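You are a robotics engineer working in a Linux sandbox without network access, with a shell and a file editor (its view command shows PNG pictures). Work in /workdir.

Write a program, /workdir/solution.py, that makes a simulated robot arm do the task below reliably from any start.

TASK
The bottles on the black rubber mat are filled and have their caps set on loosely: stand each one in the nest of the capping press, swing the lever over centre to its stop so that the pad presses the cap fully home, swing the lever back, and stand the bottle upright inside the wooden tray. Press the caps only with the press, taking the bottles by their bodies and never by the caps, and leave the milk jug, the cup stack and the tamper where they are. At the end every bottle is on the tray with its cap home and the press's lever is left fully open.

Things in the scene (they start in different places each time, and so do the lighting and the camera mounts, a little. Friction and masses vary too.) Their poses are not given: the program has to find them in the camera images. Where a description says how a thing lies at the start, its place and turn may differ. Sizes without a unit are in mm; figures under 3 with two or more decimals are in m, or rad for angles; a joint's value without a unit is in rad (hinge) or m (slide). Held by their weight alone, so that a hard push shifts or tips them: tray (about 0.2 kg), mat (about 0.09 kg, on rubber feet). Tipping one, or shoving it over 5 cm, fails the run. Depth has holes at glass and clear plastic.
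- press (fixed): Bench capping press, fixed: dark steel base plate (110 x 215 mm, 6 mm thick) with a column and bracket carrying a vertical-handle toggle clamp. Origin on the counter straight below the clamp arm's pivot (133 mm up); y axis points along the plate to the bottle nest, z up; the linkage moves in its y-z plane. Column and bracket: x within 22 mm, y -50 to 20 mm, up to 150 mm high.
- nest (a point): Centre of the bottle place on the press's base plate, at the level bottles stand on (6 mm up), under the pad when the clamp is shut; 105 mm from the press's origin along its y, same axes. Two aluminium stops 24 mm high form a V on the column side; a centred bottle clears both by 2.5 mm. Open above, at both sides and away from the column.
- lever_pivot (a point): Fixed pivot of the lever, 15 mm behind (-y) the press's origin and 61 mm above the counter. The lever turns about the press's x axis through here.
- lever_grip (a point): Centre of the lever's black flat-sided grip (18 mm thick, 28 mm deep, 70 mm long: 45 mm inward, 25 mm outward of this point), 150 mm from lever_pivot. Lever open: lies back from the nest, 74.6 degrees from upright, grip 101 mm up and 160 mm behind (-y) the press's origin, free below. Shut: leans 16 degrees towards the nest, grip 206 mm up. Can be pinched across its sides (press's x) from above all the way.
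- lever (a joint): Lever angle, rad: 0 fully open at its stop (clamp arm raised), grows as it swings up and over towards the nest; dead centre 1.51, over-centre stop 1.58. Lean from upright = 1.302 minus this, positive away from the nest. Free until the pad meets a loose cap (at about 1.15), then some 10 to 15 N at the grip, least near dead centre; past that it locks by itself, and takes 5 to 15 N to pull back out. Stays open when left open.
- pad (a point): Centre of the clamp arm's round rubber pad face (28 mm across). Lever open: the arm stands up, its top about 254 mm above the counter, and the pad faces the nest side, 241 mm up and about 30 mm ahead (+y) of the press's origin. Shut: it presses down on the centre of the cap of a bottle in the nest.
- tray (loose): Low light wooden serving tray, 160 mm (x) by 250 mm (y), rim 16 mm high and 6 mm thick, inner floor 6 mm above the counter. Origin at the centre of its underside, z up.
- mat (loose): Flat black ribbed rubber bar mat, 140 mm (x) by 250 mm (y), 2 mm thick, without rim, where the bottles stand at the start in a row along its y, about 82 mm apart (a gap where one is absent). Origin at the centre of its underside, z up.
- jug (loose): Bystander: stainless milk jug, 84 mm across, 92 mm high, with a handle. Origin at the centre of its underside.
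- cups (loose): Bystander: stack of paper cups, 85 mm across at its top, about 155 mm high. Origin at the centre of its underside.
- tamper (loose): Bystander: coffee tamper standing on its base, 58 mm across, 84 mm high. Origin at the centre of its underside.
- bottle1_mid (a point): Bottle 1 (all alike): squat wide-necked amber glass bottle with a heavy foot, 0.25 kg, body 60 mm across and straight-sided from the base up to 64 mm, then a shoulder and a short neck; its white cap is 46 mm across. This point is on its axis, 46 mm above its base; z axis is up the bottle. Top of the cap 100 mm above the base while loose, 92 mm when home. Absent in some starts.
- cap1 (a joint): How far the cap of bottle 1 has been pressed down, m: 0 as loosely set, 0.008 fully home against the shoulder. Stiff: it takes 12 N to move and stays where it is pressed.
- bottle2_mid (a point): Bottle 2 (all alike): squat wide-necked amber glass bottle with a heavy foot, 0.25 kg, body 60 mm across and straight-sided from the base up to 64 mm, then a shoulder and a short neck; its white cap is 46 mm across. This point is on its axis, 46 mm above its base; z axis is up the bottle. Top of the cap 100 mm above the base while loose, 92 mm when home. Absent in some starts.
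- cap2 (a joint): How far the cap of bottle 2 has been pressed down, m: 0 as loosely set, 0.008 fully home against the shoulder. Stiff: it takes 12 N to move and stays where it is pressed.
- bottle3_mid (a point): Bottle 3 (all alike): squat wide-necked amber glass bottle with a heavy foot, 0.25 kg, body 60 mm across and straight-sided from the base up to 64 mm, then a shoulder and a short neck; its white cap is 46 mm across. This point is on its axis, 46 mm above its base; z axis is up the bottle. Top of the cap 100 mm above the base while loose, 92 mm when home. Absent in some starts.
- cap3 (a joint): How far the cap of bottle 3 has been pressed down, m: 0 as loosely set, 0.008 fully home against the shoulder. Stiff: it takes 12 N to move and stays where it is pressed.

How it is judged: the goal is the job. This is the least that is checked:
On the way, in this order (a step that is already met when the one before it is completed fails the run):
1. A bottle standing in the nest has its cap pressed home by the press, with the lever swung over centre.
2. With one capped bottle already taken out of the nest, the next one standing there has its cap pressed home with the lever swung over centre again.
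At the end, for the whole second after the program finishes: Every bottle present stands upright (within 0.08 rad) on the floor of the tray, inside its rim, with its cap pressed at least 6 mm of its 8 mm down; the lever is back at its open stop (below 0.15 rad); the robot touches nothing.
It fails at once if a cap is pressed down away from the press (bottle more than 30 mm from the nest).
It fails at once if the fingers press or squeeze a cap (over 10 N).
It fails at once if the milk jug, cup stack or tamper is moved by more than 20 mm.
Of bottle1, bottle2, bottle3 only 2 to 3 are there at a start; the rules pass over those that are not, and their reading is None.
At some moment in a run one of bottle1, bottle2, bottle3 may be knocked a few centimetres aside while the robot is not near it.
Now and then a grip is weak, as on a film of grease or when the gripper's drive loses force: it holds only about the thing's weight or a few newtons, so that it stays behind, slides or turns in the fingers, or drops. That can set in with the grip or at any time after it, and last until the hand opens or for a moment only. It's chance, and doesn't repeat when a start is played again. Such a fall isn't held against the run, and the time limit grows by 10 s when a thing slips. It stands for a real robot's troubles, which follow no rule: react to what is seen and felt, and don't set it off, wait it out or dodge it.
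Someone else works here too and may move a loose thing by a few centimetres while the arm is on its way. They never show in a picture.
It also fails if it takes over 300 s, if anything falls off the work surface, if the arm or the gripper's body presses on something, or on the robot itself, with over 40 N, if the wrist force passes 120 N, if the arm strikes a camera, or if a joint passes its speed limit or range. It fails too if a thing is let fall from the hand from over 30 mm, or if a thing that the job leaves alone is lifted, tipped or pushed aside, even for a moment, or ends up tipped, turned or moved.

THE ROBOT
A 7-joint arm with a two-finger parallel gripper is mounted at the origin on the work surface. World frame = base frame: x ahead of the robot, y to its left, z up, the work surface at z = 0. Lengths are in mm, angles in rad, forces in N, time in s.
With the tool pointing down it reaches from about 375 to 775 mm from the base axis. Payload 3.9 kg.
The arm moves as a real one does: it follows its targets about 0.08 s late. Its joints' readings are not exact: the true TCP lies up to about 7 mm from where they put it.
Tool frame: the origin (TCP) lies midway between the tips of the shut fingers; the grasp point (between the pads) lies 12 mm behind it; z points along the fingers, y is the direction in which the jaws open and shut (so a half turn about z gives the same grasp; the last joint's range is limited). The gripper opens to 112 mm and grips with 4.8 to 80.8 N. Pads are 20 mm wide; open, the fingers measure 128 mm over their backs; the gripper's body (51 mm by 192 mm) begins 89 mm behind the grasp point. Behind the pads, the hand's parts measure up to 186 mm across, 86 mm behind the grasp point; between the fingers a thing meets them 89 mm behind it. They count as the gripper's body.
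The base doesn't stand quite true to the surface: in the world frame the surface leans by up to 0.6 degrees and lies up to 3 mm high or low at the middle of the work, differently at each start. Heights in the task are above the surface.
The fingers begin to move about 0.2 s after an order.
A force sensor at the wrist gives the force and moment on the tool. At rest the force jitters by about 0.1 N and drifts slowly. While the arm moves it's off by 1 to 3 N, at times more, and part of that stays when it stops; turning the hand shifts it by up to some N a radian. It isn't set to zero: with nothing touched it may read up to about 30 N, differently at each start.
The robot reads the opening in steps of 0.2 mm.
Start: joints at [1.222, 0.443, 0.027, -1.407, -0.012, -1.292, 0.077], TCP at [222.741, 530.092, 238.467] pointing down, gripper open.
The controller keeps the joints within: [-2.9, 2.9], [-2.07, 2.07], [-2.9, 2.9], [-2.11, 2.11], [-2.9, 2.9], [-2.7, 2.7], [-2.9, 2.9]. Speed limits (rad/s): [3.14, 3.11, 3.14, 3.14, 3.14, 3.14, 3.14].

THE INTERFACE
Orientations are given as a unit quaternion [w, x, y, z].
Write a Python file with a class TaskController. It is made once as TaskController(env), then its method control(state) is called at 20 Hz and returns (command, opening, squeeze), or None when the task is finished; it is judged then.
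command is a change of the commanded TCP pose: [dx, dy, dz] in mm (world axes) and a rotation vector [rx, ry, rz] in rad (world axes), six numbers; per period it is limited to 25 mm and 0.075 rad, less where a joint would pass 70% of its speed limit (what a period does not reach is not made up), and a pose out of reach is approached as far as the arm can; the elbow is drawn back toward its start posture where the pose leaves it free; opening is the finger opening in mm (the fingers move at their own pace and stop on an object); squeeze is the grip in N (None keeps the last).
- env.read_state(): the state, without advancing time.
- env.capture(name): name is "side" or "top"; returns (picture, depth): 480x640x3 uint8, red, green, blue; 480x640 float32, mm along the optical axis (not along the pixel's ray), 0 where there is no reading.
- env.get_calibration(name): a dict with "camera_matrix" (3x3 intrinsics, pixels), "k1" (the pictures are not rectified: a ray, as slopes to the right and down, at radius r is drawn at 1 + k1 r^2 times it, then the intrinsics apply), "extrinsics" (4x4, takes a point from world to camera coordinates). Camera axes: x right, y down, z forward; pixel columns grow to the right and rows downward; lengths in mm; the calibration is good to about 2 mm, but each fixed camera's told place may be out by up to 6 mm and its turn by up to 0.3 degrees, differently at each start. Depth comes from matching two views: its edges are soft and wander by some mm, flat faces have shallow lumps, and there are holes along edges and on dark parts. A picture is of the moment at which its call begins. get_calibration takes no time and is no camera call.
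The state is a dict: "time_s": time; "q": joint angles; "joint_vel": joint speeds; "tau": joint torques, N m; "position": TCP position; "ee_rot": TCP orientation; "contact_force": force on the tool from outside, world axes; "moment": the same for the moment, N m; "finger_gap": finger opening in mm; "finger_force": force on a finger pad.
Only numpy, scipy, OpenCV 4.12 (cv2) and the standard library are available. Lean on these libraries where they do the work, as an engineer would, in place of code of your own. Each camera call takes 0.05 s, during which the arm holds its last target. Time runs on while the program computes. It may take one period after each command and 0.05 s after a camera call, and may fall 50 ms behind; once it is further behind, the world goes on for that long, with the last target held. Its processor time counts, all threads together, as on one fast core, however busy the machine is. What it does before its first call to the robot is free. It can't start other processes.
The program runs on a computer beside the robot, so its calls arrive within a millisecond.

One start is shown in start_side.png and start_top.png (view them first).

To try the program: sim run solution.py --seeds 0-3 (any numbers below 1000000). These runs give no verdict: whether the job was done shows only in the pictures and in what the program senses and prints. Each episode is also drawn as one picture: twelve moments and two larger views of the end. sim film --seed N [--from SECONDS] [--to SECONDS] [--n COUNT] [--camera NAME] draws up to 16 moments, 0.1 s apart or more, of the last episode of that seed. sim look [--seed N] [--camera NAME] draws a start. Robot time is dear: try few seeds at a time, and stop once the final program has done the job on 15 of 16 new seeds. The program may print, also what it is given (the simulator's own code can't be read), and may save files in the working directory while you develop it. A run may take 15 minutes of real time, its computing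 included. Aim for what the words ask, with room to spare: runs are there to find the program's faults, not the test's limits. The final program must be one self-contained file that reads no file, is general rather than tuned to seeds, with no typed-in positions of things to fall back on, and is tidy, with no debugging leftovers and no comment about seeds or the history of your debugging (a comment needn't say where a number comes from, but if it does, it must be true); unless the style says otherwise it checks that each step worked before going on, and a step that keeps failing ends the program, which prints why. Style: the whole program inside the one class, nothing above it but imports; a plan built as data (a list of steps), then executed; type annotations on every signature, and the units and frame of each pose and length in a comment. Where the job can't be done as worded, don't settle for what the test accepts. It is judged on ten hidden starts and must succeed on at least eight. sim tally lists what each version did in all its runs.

View /workdir/start_side.png

View /workdir/start_top.png

```bash
cd /workdir; ls -la; sim --help; sim run --help; sim film --help; sim look --help; nproc; python3 -V
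```

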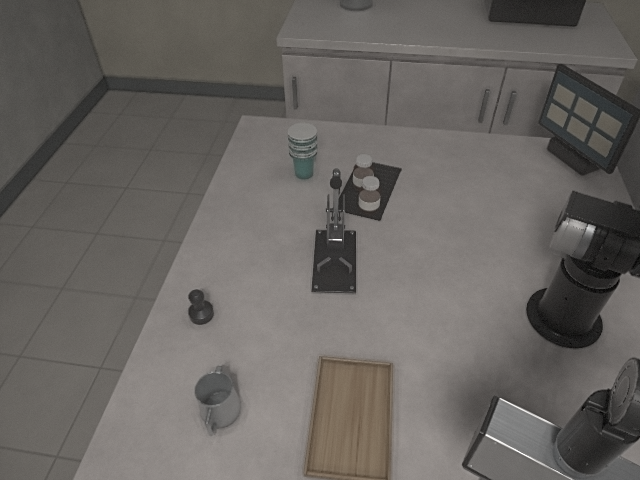

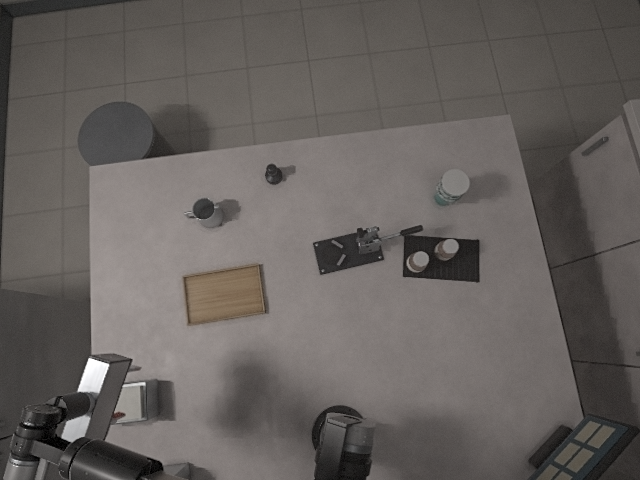

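```text
total 736
drwxr-xr-x  3 agent agent   4096 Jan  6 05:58 .
drwxr-xr-x 23 root  root    4096 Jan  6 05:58 ..
drwxr-xr-x  2 agent agent   4096 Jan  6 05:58 pics
-rw-r--r--  1 agent agent 365372 Jan  1  1970 start_side.png
-rw-r--r--  1 agent agent 369421 Jan  1  1970 start_top.png
usage: sim [-h] {run,look,film,tally} ...

positional arguments:
  {run,look,film,tally}

options:
  -h, --help            show this help message and exit
usage: sim run [-h] [--seeds SEEDS] [--film] program

positional arguments:
  program

options:
  -h, --help     show this help message and exit
  --seeds SEEDS
  --film
usage: sim film [-h] [--seed SEED] [--from START] [--to STOP] [--n N]
                [--camera CAMERA]

options:
  -h, --help       show this help message and exit
  --seed SEED
  --from START
  --to STOP
  --n N
  --camera CAMERA
usage: sim look [-h] [--seed SEED] [--camera CAMERA]

options:
  -h, --help       show this help message and exit
  --seed SEED
  --camera CAMERA
4
Python 3.13.15
```

```bash
cd /workdir; mkdir -p d; cat > probe.py <<'E'
import numpy as np, pickle, os, time
class TaskController:
    def __init__(s, env):
        s.env=env
    def control(s, st):
        out={'st':st}
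        for c in ('side','top'):
            out[c]=[s.env.capture(c) for _ in range(4)]
            out[c+'_cal']=s.env.get_calibration(c)
        n=len(os.listdir('/workdir/d'))
        pickle.dump(out,open(f'/workdir/d/p{n}.pkl','wb'))
        print(n,st,out['side_cal'],out['top_cal'])
        return None
E
time sim run probe.py --seeds 0-1; ls d pics; python3 -c "import matplotlib, PIL"; pip list 2>/dev/null
```

```text
seed 0: ran (1.7 s)
  peaks (forces smoothed over 0.04 s; joint_speed as a share of its limit): {'wrist_N': 0.02, 'joint_speed': 0.0}
  printed:
    0 {'time_s': 0.0, 'q': array([ 1.22189872,  0.44353114,  0.02749389, -1.40802169, -0.01209775,
           -1.29159368,  0.07700508]), 'joint_vel': array([-0.00162484, -0.00054799, -0.00140458,  0.00051883,  0.00072152,
            0.0017724 ,  0.00029319]), 'tau': array([ -0.09777148, -33.1613586 ,  -1.55866667,  12.90513836,
            -0.74332659,  -0.05677388,   0.05179681]), 'position': array([222.54835678, 529.79435437, 237.82795927]), 'ee_rot': array([ 3.59211838e-04,  8.32860827e-01,  5.53482028e-01, -5.99644268e-04]), 'contact_force': array([ 2.54209929,  4.8847667 , -8.18191071]), 'moment': array([ 0.1203746 , -0.14963132, -0.05351814]), 'finger_force': 0.0, 'finger_gap': 112.08599999999998} {'camera_matrix': array([[507.34454389,   0.        , 320.52498272],
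           [  0.        , 507.34454389, 238.6926266 ],
           [  0.        ,   0.        ,   1.        ]]), 'k1': -0.029957276085762652, 'extrinsics': array([[-9.82395509e-01, -1.86271729e-01,  1.42094001e-02,
             5.60564222e+02],
           [-1.41534174e-01,  6.92486451e-01, -7.07411191e-01,
             2.10008834e+02],
           [ 1.21930889e-01, -6.96968693e-01, -7.06659394e-01,
             1.16486642e+03],
           [ 0.00000000e+00,  0.00000000e+00,  0.00000000e+00,
             1.00000000e+00]])} {'camera_matrix': array([[435.55595206,   0.        , 326.36658555],
           [  0.        , 435.55595206, 237.56750073],
           [  0.        ,   0.        ,   1.        ]]), 'k1': -0.036707049471621817, 'extrinsics': array([[-2.25352816e-02, -9.99715239e-01, -7.84863525e-03,
            -1.33652439e+01],
           [-9.73852343e-01,  2.37261102e-02, -2.25939563e-01,
             5.98401490e+02],
           [ 2.26061442e-01,  2.55180017e-03, -9.74109703e-01,
             1.28011285e+03],
           [ 0.00000000e+00,  0.00000000e+00,  0.00000000e+00,
             1.00000000e+00]])}
seed 1: ran (1.7 s)
  peaks (forces smoothed over 0.04 s; joint_speed as a share of its limit): {'wrist_N': 0.03, 'joint_speed': 0.0}
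  printed:
    1 {'time_s': 0.0, 'q': array([ 1.22191018,  0.44352849,  0.0274924 , -1.40802566, -0.01209435,
           -1.29159075,  0.07699859]), 'joint_vel': array([-1.40279020e-03, -1.04640103e-05,  1.71236390e-03,  9.20619308e-04,
            1.11484881e-03,  1.88917169e-03,  6.52980545e-04]), 'tau': array([-3.23121785e-01, -3.28089220e+01, -1.58612149e+00,  1.30246992e+01,
           -7.11022200e-01, -8.81790310e-03,  5.09111640e-02]), 'position': array([222.54164567, 529.79617989, 237.82792088]), 'ee_rot': array([ 3.57710358e-04,  8.32856477e-01,  5.53488573e-01, -5.99806345e-04]), 'contact_force': array([ 0.72710544, -4.65760924, -2.10983841]), 'moment': array([-0.04888471,  0.01176692, -0.05657673]), 'finger_force': 0.0, 'finger_gap': 112.08599999999998} {'camera_matrix': array([[507.34454389,   0.        , 320.52498272],
           [  0.        , 507.34454389, 238.6926266 ],
           [  0.        ,   0.        ,   1.        ]]), 'k1': -0.029957276085762652, 'extrinsics': array([[-9.88295315e-01, -1.52401417e-01, -6.79543760e-03,
             5.67777189e+02],
           [-1.03183956e-01,  7.00610905e-01, -7.06043505e-01,
             1.77740902e+02],
           [ 1.12362988e-01, -6.97078309e-01, -7.08135856e-01,
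             1.18935695e+03],
           [ 0.00000000e+00,  0.00000000e+00,  0.00000000e+00,
             1.00000000e+00]])} {'camera_matrix': array([[435.55595206,   0.        , 326.36658555],
           [  0.        , 435.55595206, 237.56750073],
           [  0.        ,   0.        ,   1.        ]]), 'k1': -0.036707049471621817, 'extrinsics': array([[-3.68911629e-02, -9.99278000e-01, -9.08411726e-03,
             1.15441507e+01],
           [-9.73680026e-01,  3.79890996e-02, -2.24731029e-01,
             5.95067578e+02],
           [ 2.24913871e-01,  5.54434540e-04, -9.74378491e-01,
             1.30226102e+03],
           [ 0.00000000e+00,  0.00000000e+00,  0.00000000e+00,
             1.00000000e+00]])}
2 run
d:
p0.pkl
p1.pkl

pics:

real	0m7.787s
user	0m0.033s
sys	0m0.008s
Traceback (most recent call last):
  File "<string>", line 1, in <module>
    import matplotlib, PIL
ModuleNotFoundError: No module named 'matplotlib'
```

```bash
cd /workdir; sim run probe.py --seeds 2-11 | grep seed; ls d pics; cat > vis.py <<'E'
import numpy as np, cv2, pickle
def load(n): return pickle.load(open(f'/workdir/d/p{n}.pkl','rb'))
def rays(cal):
    K=cal['camera_matrix']; u,v=np.meshgrid(np.arange(640),np.arange(480))
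    x=(u-K[0,2])/K[0,0]; y=(v-K[1,2])/K[1,1]; a,b=x,y
    for _ in range(6):
        f=1+cal['k1']*(a*a+b*b); a,b=x/f,y/f
    return np.stack([a,b,np.ones_like(a)],-1)
def cloud(cal,d):
    E=np.linalg.inv(cal['extrinsics']); return (rays(cal)*d[...,None])@E[:3,:3].T+E[:3,3]
def proj(cal,P):
    E=cal['extrinsics'];K=cal['camera_matrix'];c=P@E[:3,:3].T+E[:3,3];a=c[...,:2]/c[...,2:]
    a=a*(1+cal['k1']*(a*a).sum(-1,keepdims=True)); return a*K[0,0]+K[:2,2]
E
cat > v1.py <<'E'
from vis import *
for c in ('top','side'):
    im=[load(n)[c][0][0][...,::-1] for n in range(12)]
    cv2.imwrite(f'all_{c}.png',np.vstack([np.hstack(im[i*3:i*3+3]) for i in range(4)]))
o=load(0)
rows=[]
for c,box in (('top',(290,190,500,310)),('side',(255,140,465,310))):
    img,d=o[c][0]; P=cloud(o[c+'_cal'],d); z=P[...,2]
    h=cv2.applyColorMap(np.clip((z+10)*2,0,255).astype(np.uint8),cv2.COLORMAP_TURBO); h[d==0]=0
    x0,y0,x1,y1=box
    rows.append(np.hstack([cv2.resize(a[y0:y1,x0:x1],None,fx=4,fy=4,interpolation=cv2.INTER_NEAREST) for a in (img[...,::-1],h)]))
cv2.imwrite('z.png',np.vstack(rows))
E
python3 v1.py
```

View /workdir/all_top.png

View /workdir/all_side.png

View /workdir/z.png

```text
seed 2: ran (1.7 s)
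seed 3: ran (1.7 s)
seed 4: ran (1.7 s)
seed 5: ran (1.7 s)
seed 6: ran (1.7 s)
seed 7: ran (1.7 s)
seed 8: ran (1.7 s)
seed 9: ran (1.7 s)
seed 10: ran (1.7 s)
seed 11: ran (1.7 s)
d:
p0.pkl
p1.pkl
p10.pkl
p11.pkl
p2.pkl
p3.pkl
p4.pkl
p5.pkl
p6.pkl
p7.pkl
p8.pkl
p9.pkl

pics:
```

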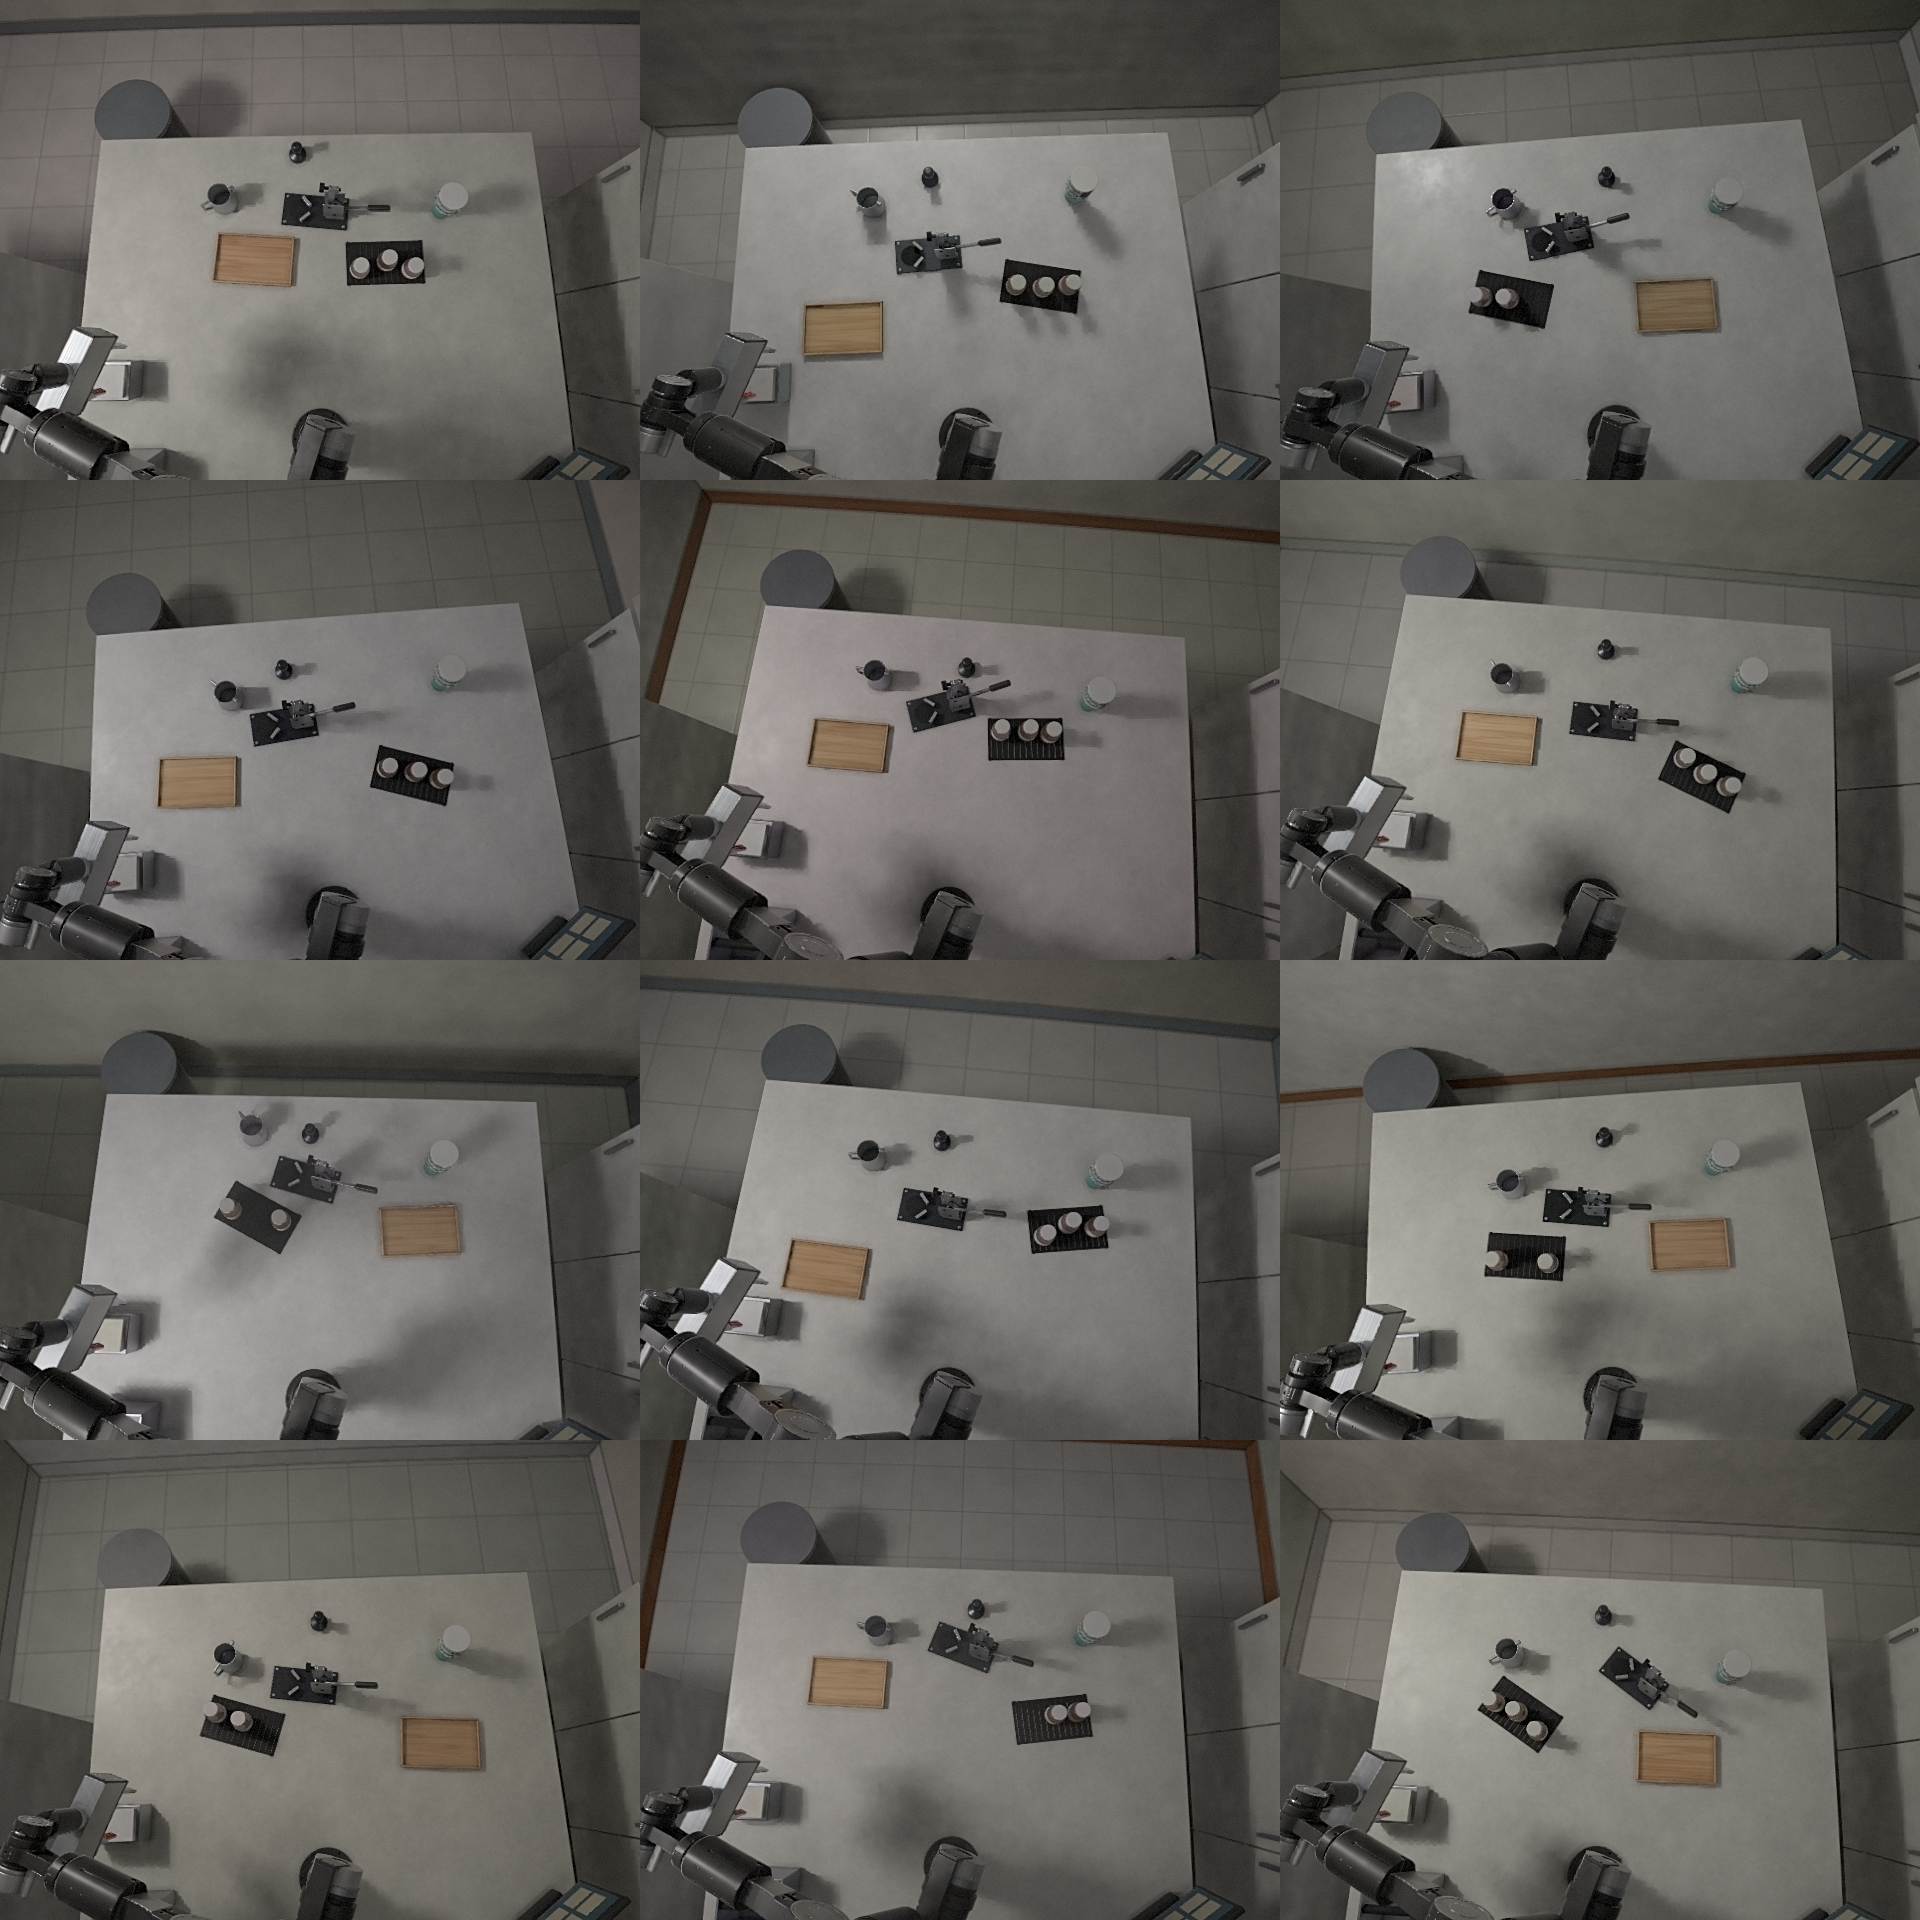

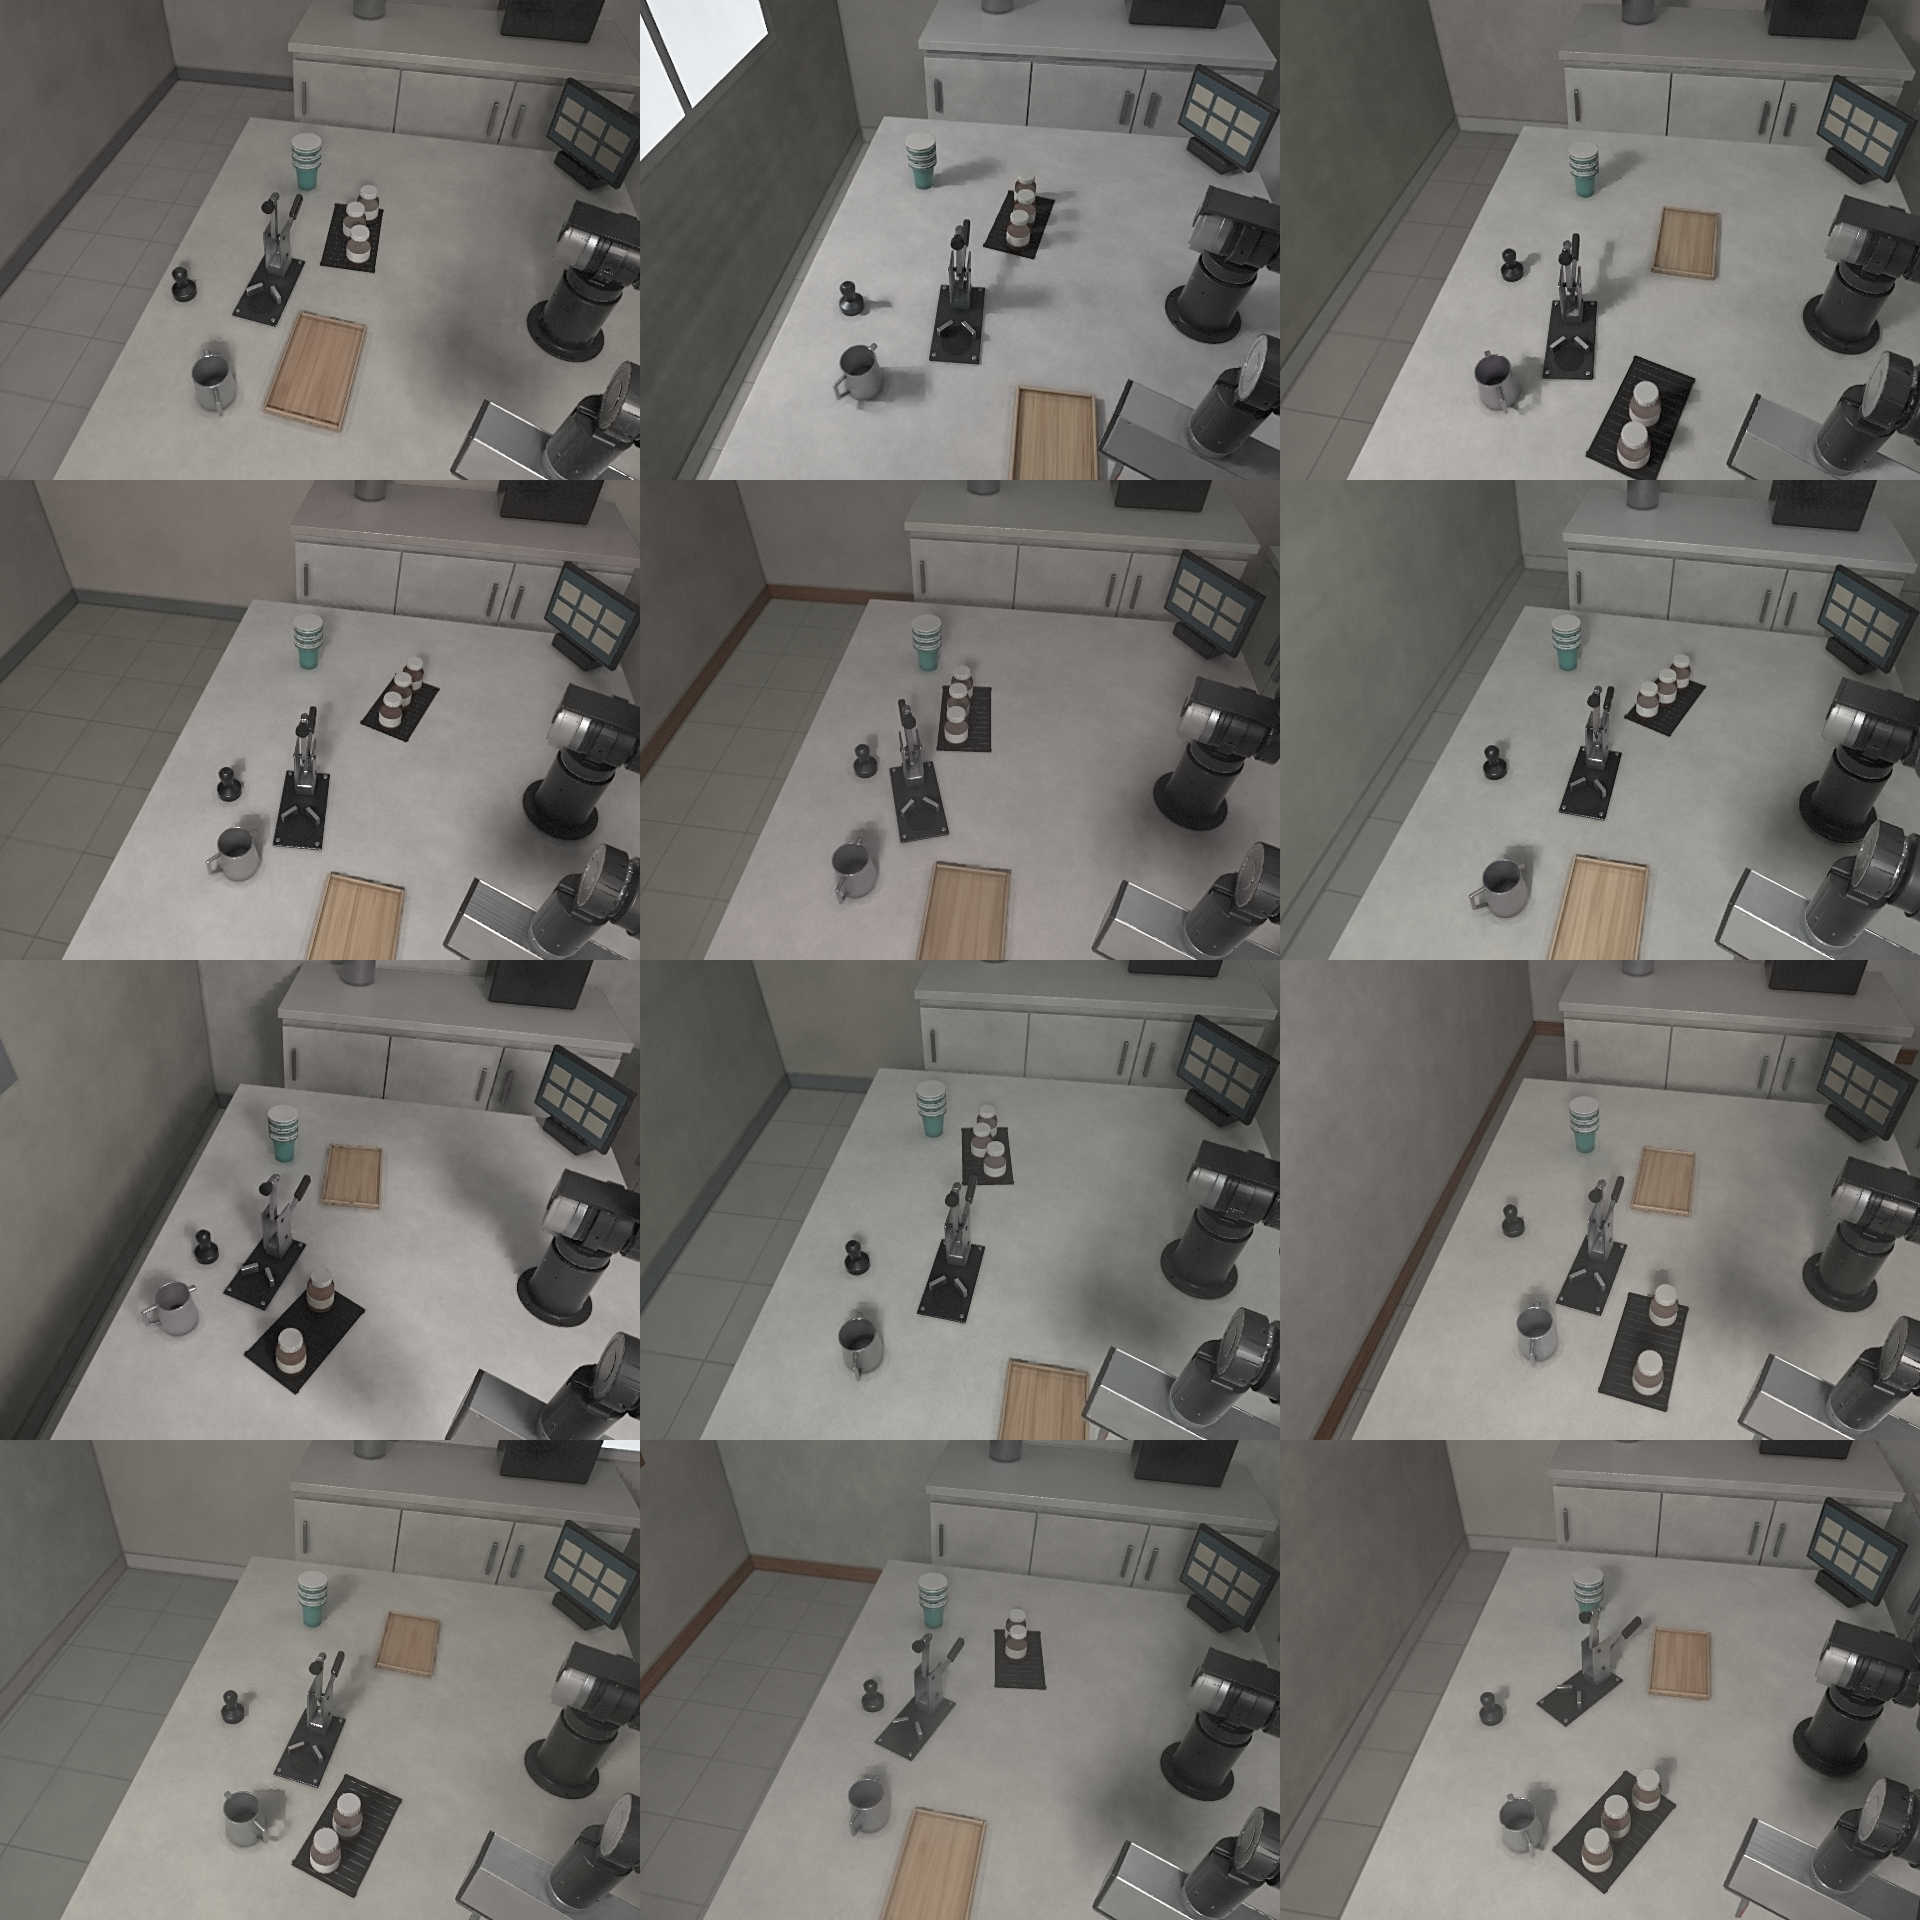

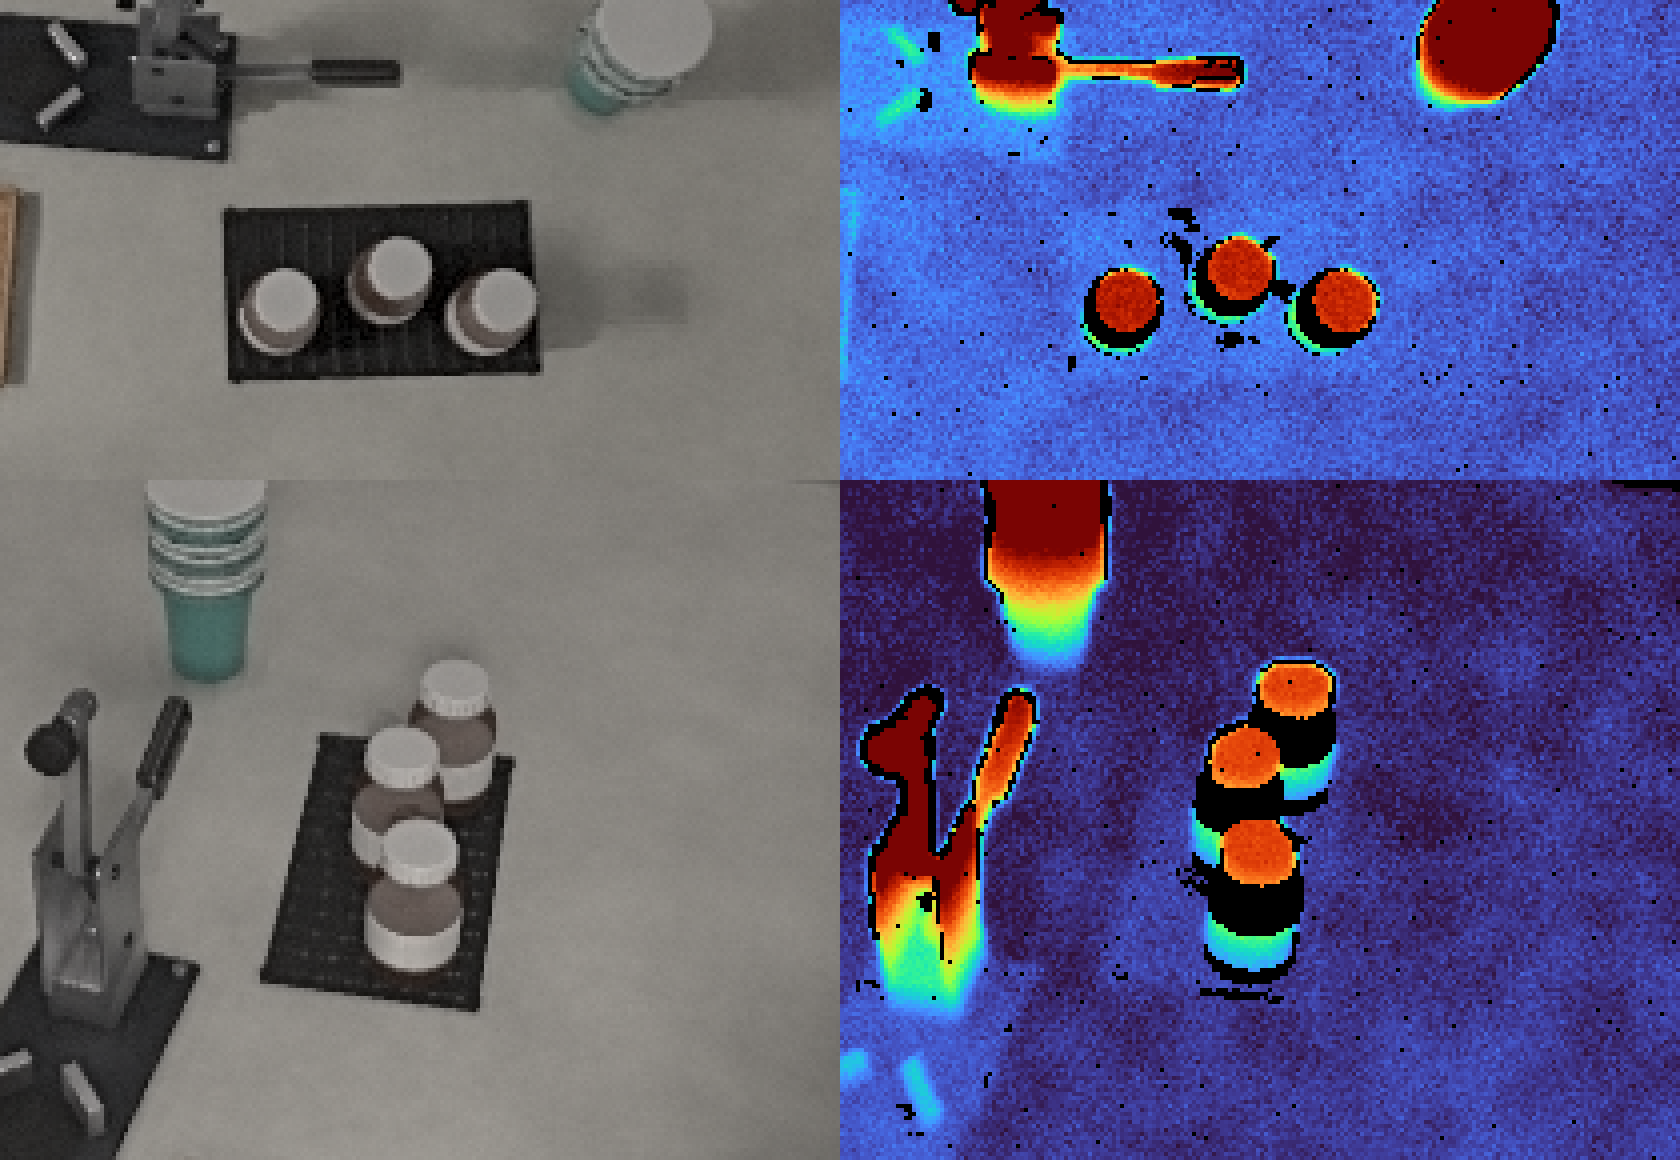

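```bash
cd /workdir; cat >> vis.py <<'E'
def plane(P,d):
    m=(d>0)&(P[...,0]>250)&(P[...,0]<850)&(abs(P[...,1])<500)&(abs(P[...,2])<25)
    Q=P[m]; A=np.c_[Q[:,0]-550,Q[:,1],np.ones(len(Q))]; k=np.ones(len(Q),bool)
    for t in (8,5,4,4):
        c=np.linalg.lstsq(A[k],Q[k,2],rcond=None)[0]; r=Q[:,2]-A@c; k=abs(r)<t
    return c,r[k].std()
def ortho(o,c,z,x0=300,x1=900,y0=-500,y1=500,s=1):
    cal=o[c+'_cal']; img=np.mean([f[0] for f in o[c]],0).astype(np.uint8); d=o[c][0][1]
    pl,_=plane(cloud(cal,d),d)
    X,Y=np.meshgrid(np.arange(x1,x0,-s),np.arange(y1,y0,-s),indexing='ij')
    uv=proj(cal,np.stack([X,Y,z+pl[0]*(X-550)+pl[1]*Y+pl[2]],-1)).astype(np.float32)
    return cv2.remap(img,uv[...,0],uv[...,1],cv2.INTER_CUBIC)
E
cat > v2.py <<'E'
from vis import *
for n in range(12):
    o=load(n)
    for c in ('top','side'):
        d=o[c][0][1]; pl,s=plane(cloud(o[c+'_cal'],d),d); d2=o[c][1][1]; m=(d>0)&(d2>0)&(d<1600)
        df=np.where(m,d-d2,0).clip(-10,10)
        print(n,c,np.degrees(pl[:2]).round(2),pl[2].round(1),s.round(2),(df[m].std()/1.414).round(2),cv2.blur(df,(9,9))[m].std().round(2),np.linalg.inv(o[c+'_cal']['extrinsics'])[:3,3].round(),end=' | ')
    print()
o=load(1)
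cv2.imwrite('z.png',np.vstack([ortho(o,c,6,420,720,-250,250,.33) for c in ('top','side')])[...,::-1]*1.6)
E
python3 v2.py
```

View /workdir/z.png

```text
0 top [0.05 0.44] 6.2 2.11 2.94 1.09 [ 293.  -31. 1382.] | 0 side [-0.27  0.4 ] -3.6 1.89 2.53 1.16 [438. 771. 964.] | 
1 top [-0.72  0.36] -2.7 2.12 3.04 1.13 [ 287.  -12. 1403.] | 1 side [-0.73 -0.07] -2.8 1.92 2.71 1.36 [446. 791. 972.] | 
2 top [-0.11  0.49] -1.8 2.12 2.98 1.11 [ 286.  -13. 1391.] | 2 side [-0.04  0.6 ] 0.2 1.91 2.58 1.15 [421. 779. 983.] | 
3 top [0.29 0.48] 2.1 2.11 3.0 1.1 [ 284.   -5. 1405.] | 3 side [0.32 0.51] -3.0 1.92 2.59 1.17 [432. 788. 998.] | 
4 top [-0.36 -0.06] 0.6 2.09 3.03 1.14 [ 285.  -23. 1409.] | 4 side [-0.45  0.04] -4.8 1.9 2.57 1.15 [459. 765. 988.] | 
5 top [0.58 0.03] 1.1 2.1 3.01 1.13 [ 286.  -16. 1402.] | 5 side [ 0.55 -0.12] 1.4 1.92 2.6 1.18 [408. 797. 956.] | 
6 top [-0.32 -0.2 ] 1.1 2.11 3.03 1.16 [ 322.  -29. 1398.] | 6 side [-0.18  0.  ] 7.4 1.88 2.71 1.31 [445. 775. 975.] | 
7 top [0.41 0.5 ] 2.7 2.11 2.96 1.08 [ 266.  -33. 1384.] | 7 side [0.2  0.44] 2.9 1.89 2.54 1.15 [415. 764. 984.] | 
8 top [-0.19 -0.05] -3.0 2.11 3.05 1.19 [ 312.   -3. 1397.] | 8 side [-0.35 -0.27] 1.7 1.92 2.73 1.31 [456. 779. 995.] | 
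9 top [-0.44 -0.29] 1.1 2.12 3.02 1.12 [ 295.   -8. 1406.] | 9 side [-0.56 -0.02] -8.5 1.9 2.58 1.14 [458. 796. 976.] | 
10 top [-0.37  0.48] -0.4 2.12 3.03 1.15 [ 322.  -28. 1414.] | 10 side [-0.54  0.42] -0.8 1.93 2.6 1.2 [ 462.  791. 1001.] | 
11 top [-0.05 -0.31] -0.8 2.12 3.03 1.17 [ 277.  -16. 1407.] | 11 side [ 0.14 -0.13] 1.0 1.9 2.59 1.17 [441. 777. 993.] | 
[ WARN:0@1.933] global loadsave.cpp:1063 imwrite_ Unsupported depth image for selected encoder is fallbacked to CV_8U.
```

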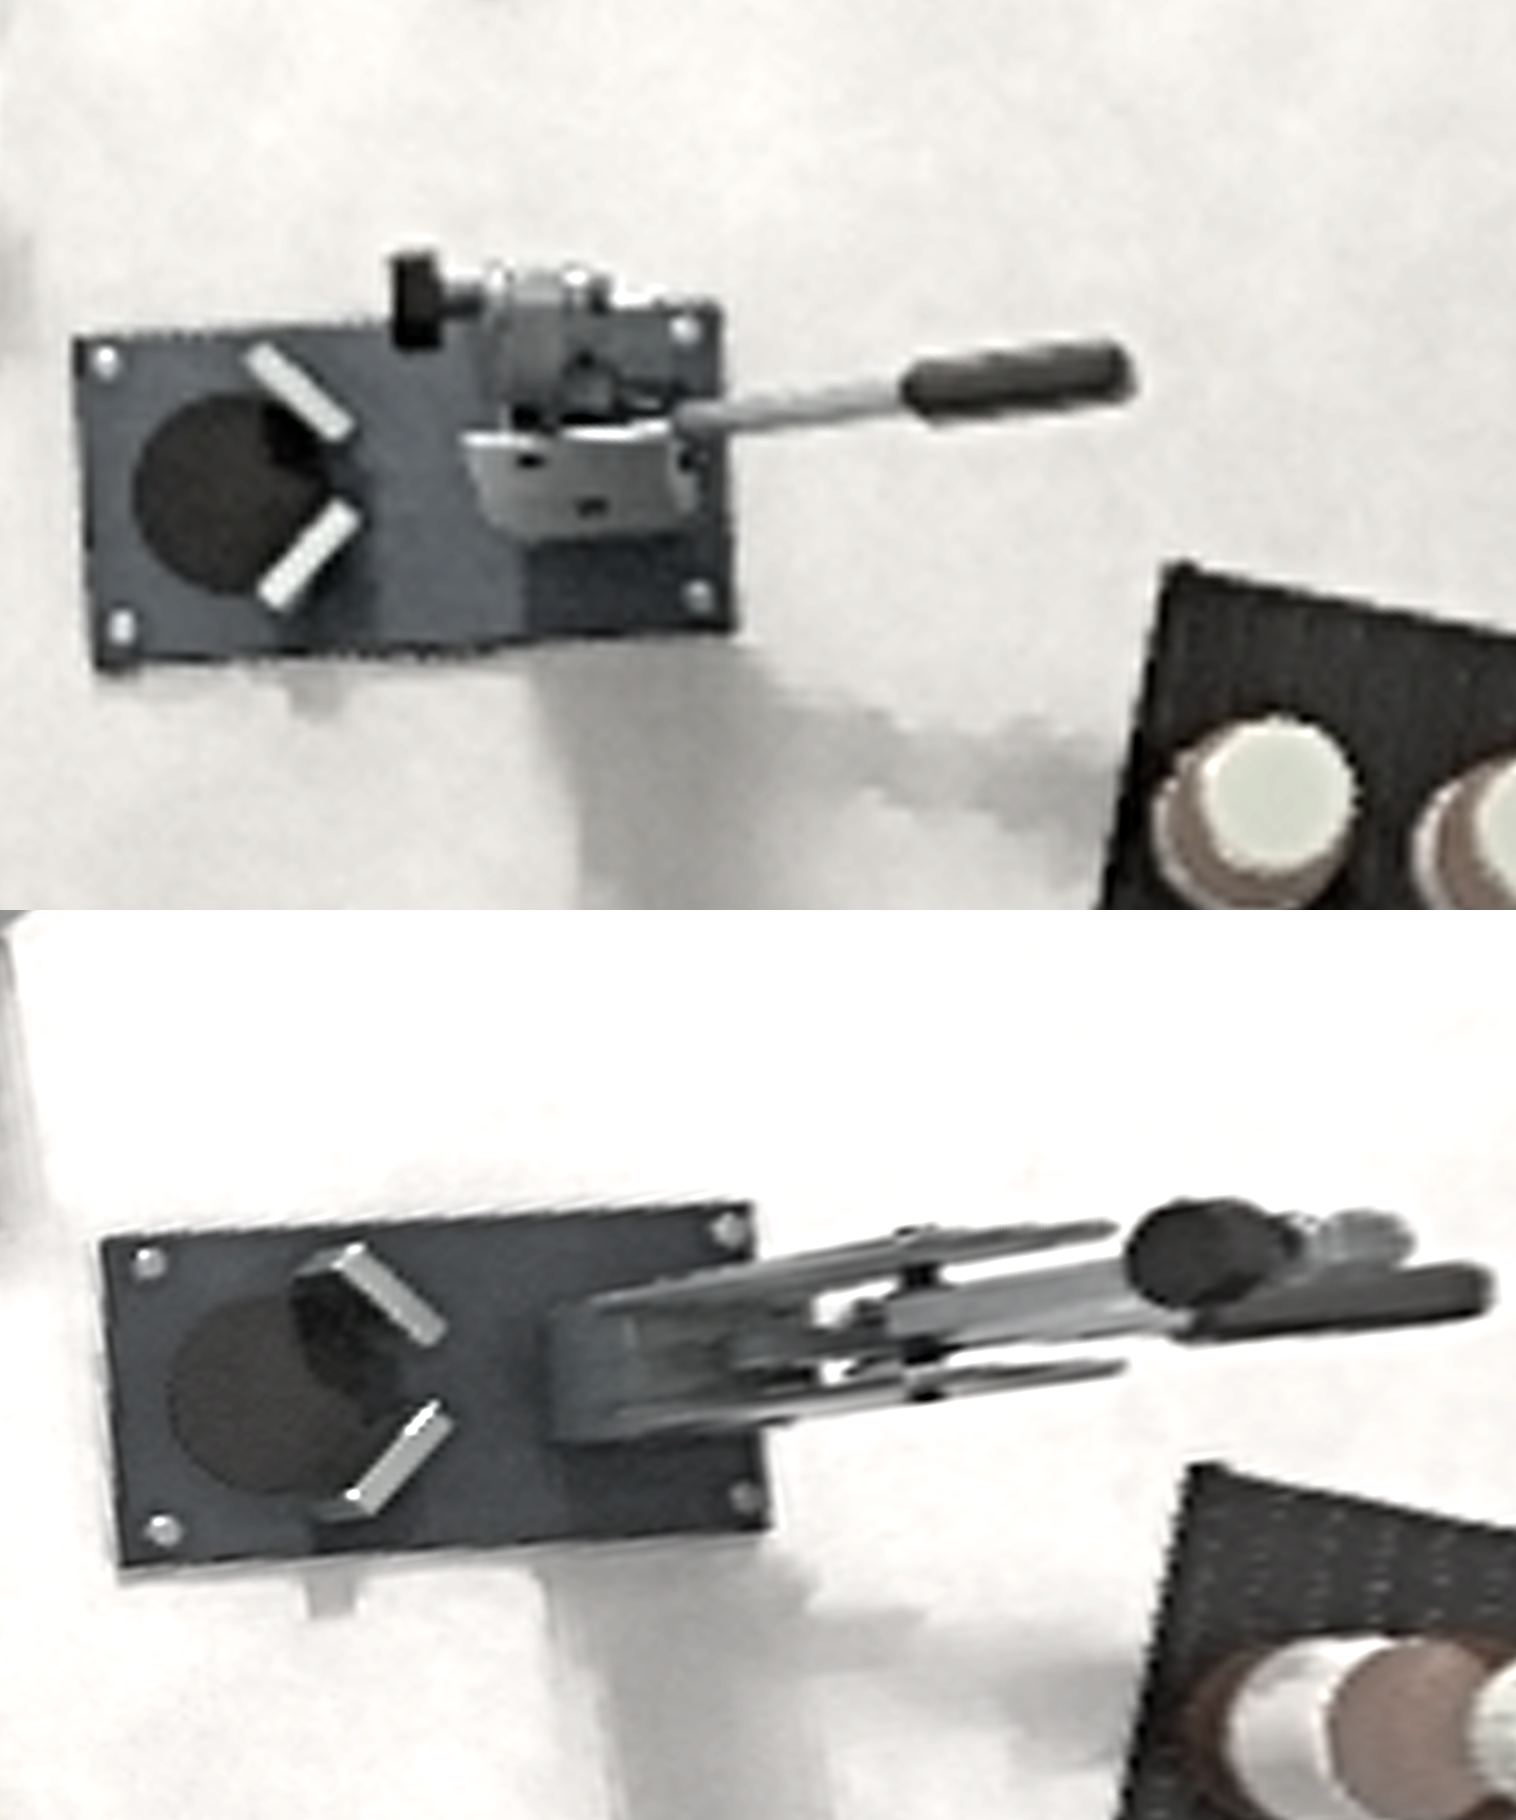

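```bash
cd /workdir; cat > v3.py <<'E'
from vis import *
from scipy.spatial.transform import Rotation as R
im=np.zeros((1100,1600,3),np.uint8)
for n in range(12):
    o=load(n); st=o['st']; Rm=R.from_quat(st['ee_rot'],scalar_first=True).as_matrix()
    for c,col in (('top',(0,255,0)),('side',(0,128,255))):
        d=o[c][0][1]; P=cloud(o[c+'_cal'],d)[d>0]; T=(P-st['position'])@Rm
        m=(abs(T[:,:2])<190).all(1)&(T[:,2]<20)&(T[:,2]>-520); T=T[m]
        for k in (0,1):
            im[(1050+2*T[:,2]).astype(int),(400+800*k+2*T[:,k]).astype(int)]=col
for z in range(0,500,50): cv2.line(im,(0,1050-2*z),(1600,1050-2*z),(90,90,90)); cv2.putText(im,str(z),(0,1050-2*z),0,.6,(255,255,255))
for x in range(0,1600,100): cv2.line(im,(x,0),(x,1100),(90,90,90))
cv2.imwrite('z.png',im); print(Rm)
E
python3 v3.py; sim look --seed 1 --camera x
```

View /workdir/z.png

```text
[[ 3.87321852e-01  9.21944374e-01 -5.95061955e-04]
 [ 9.21943509e-01 -3.87322304e-01 -1.26464722e-03]
 [-1.39641516e-03 -5.87880028e-05 -9.99999023e-01]]
refused: cameras: side, top
```

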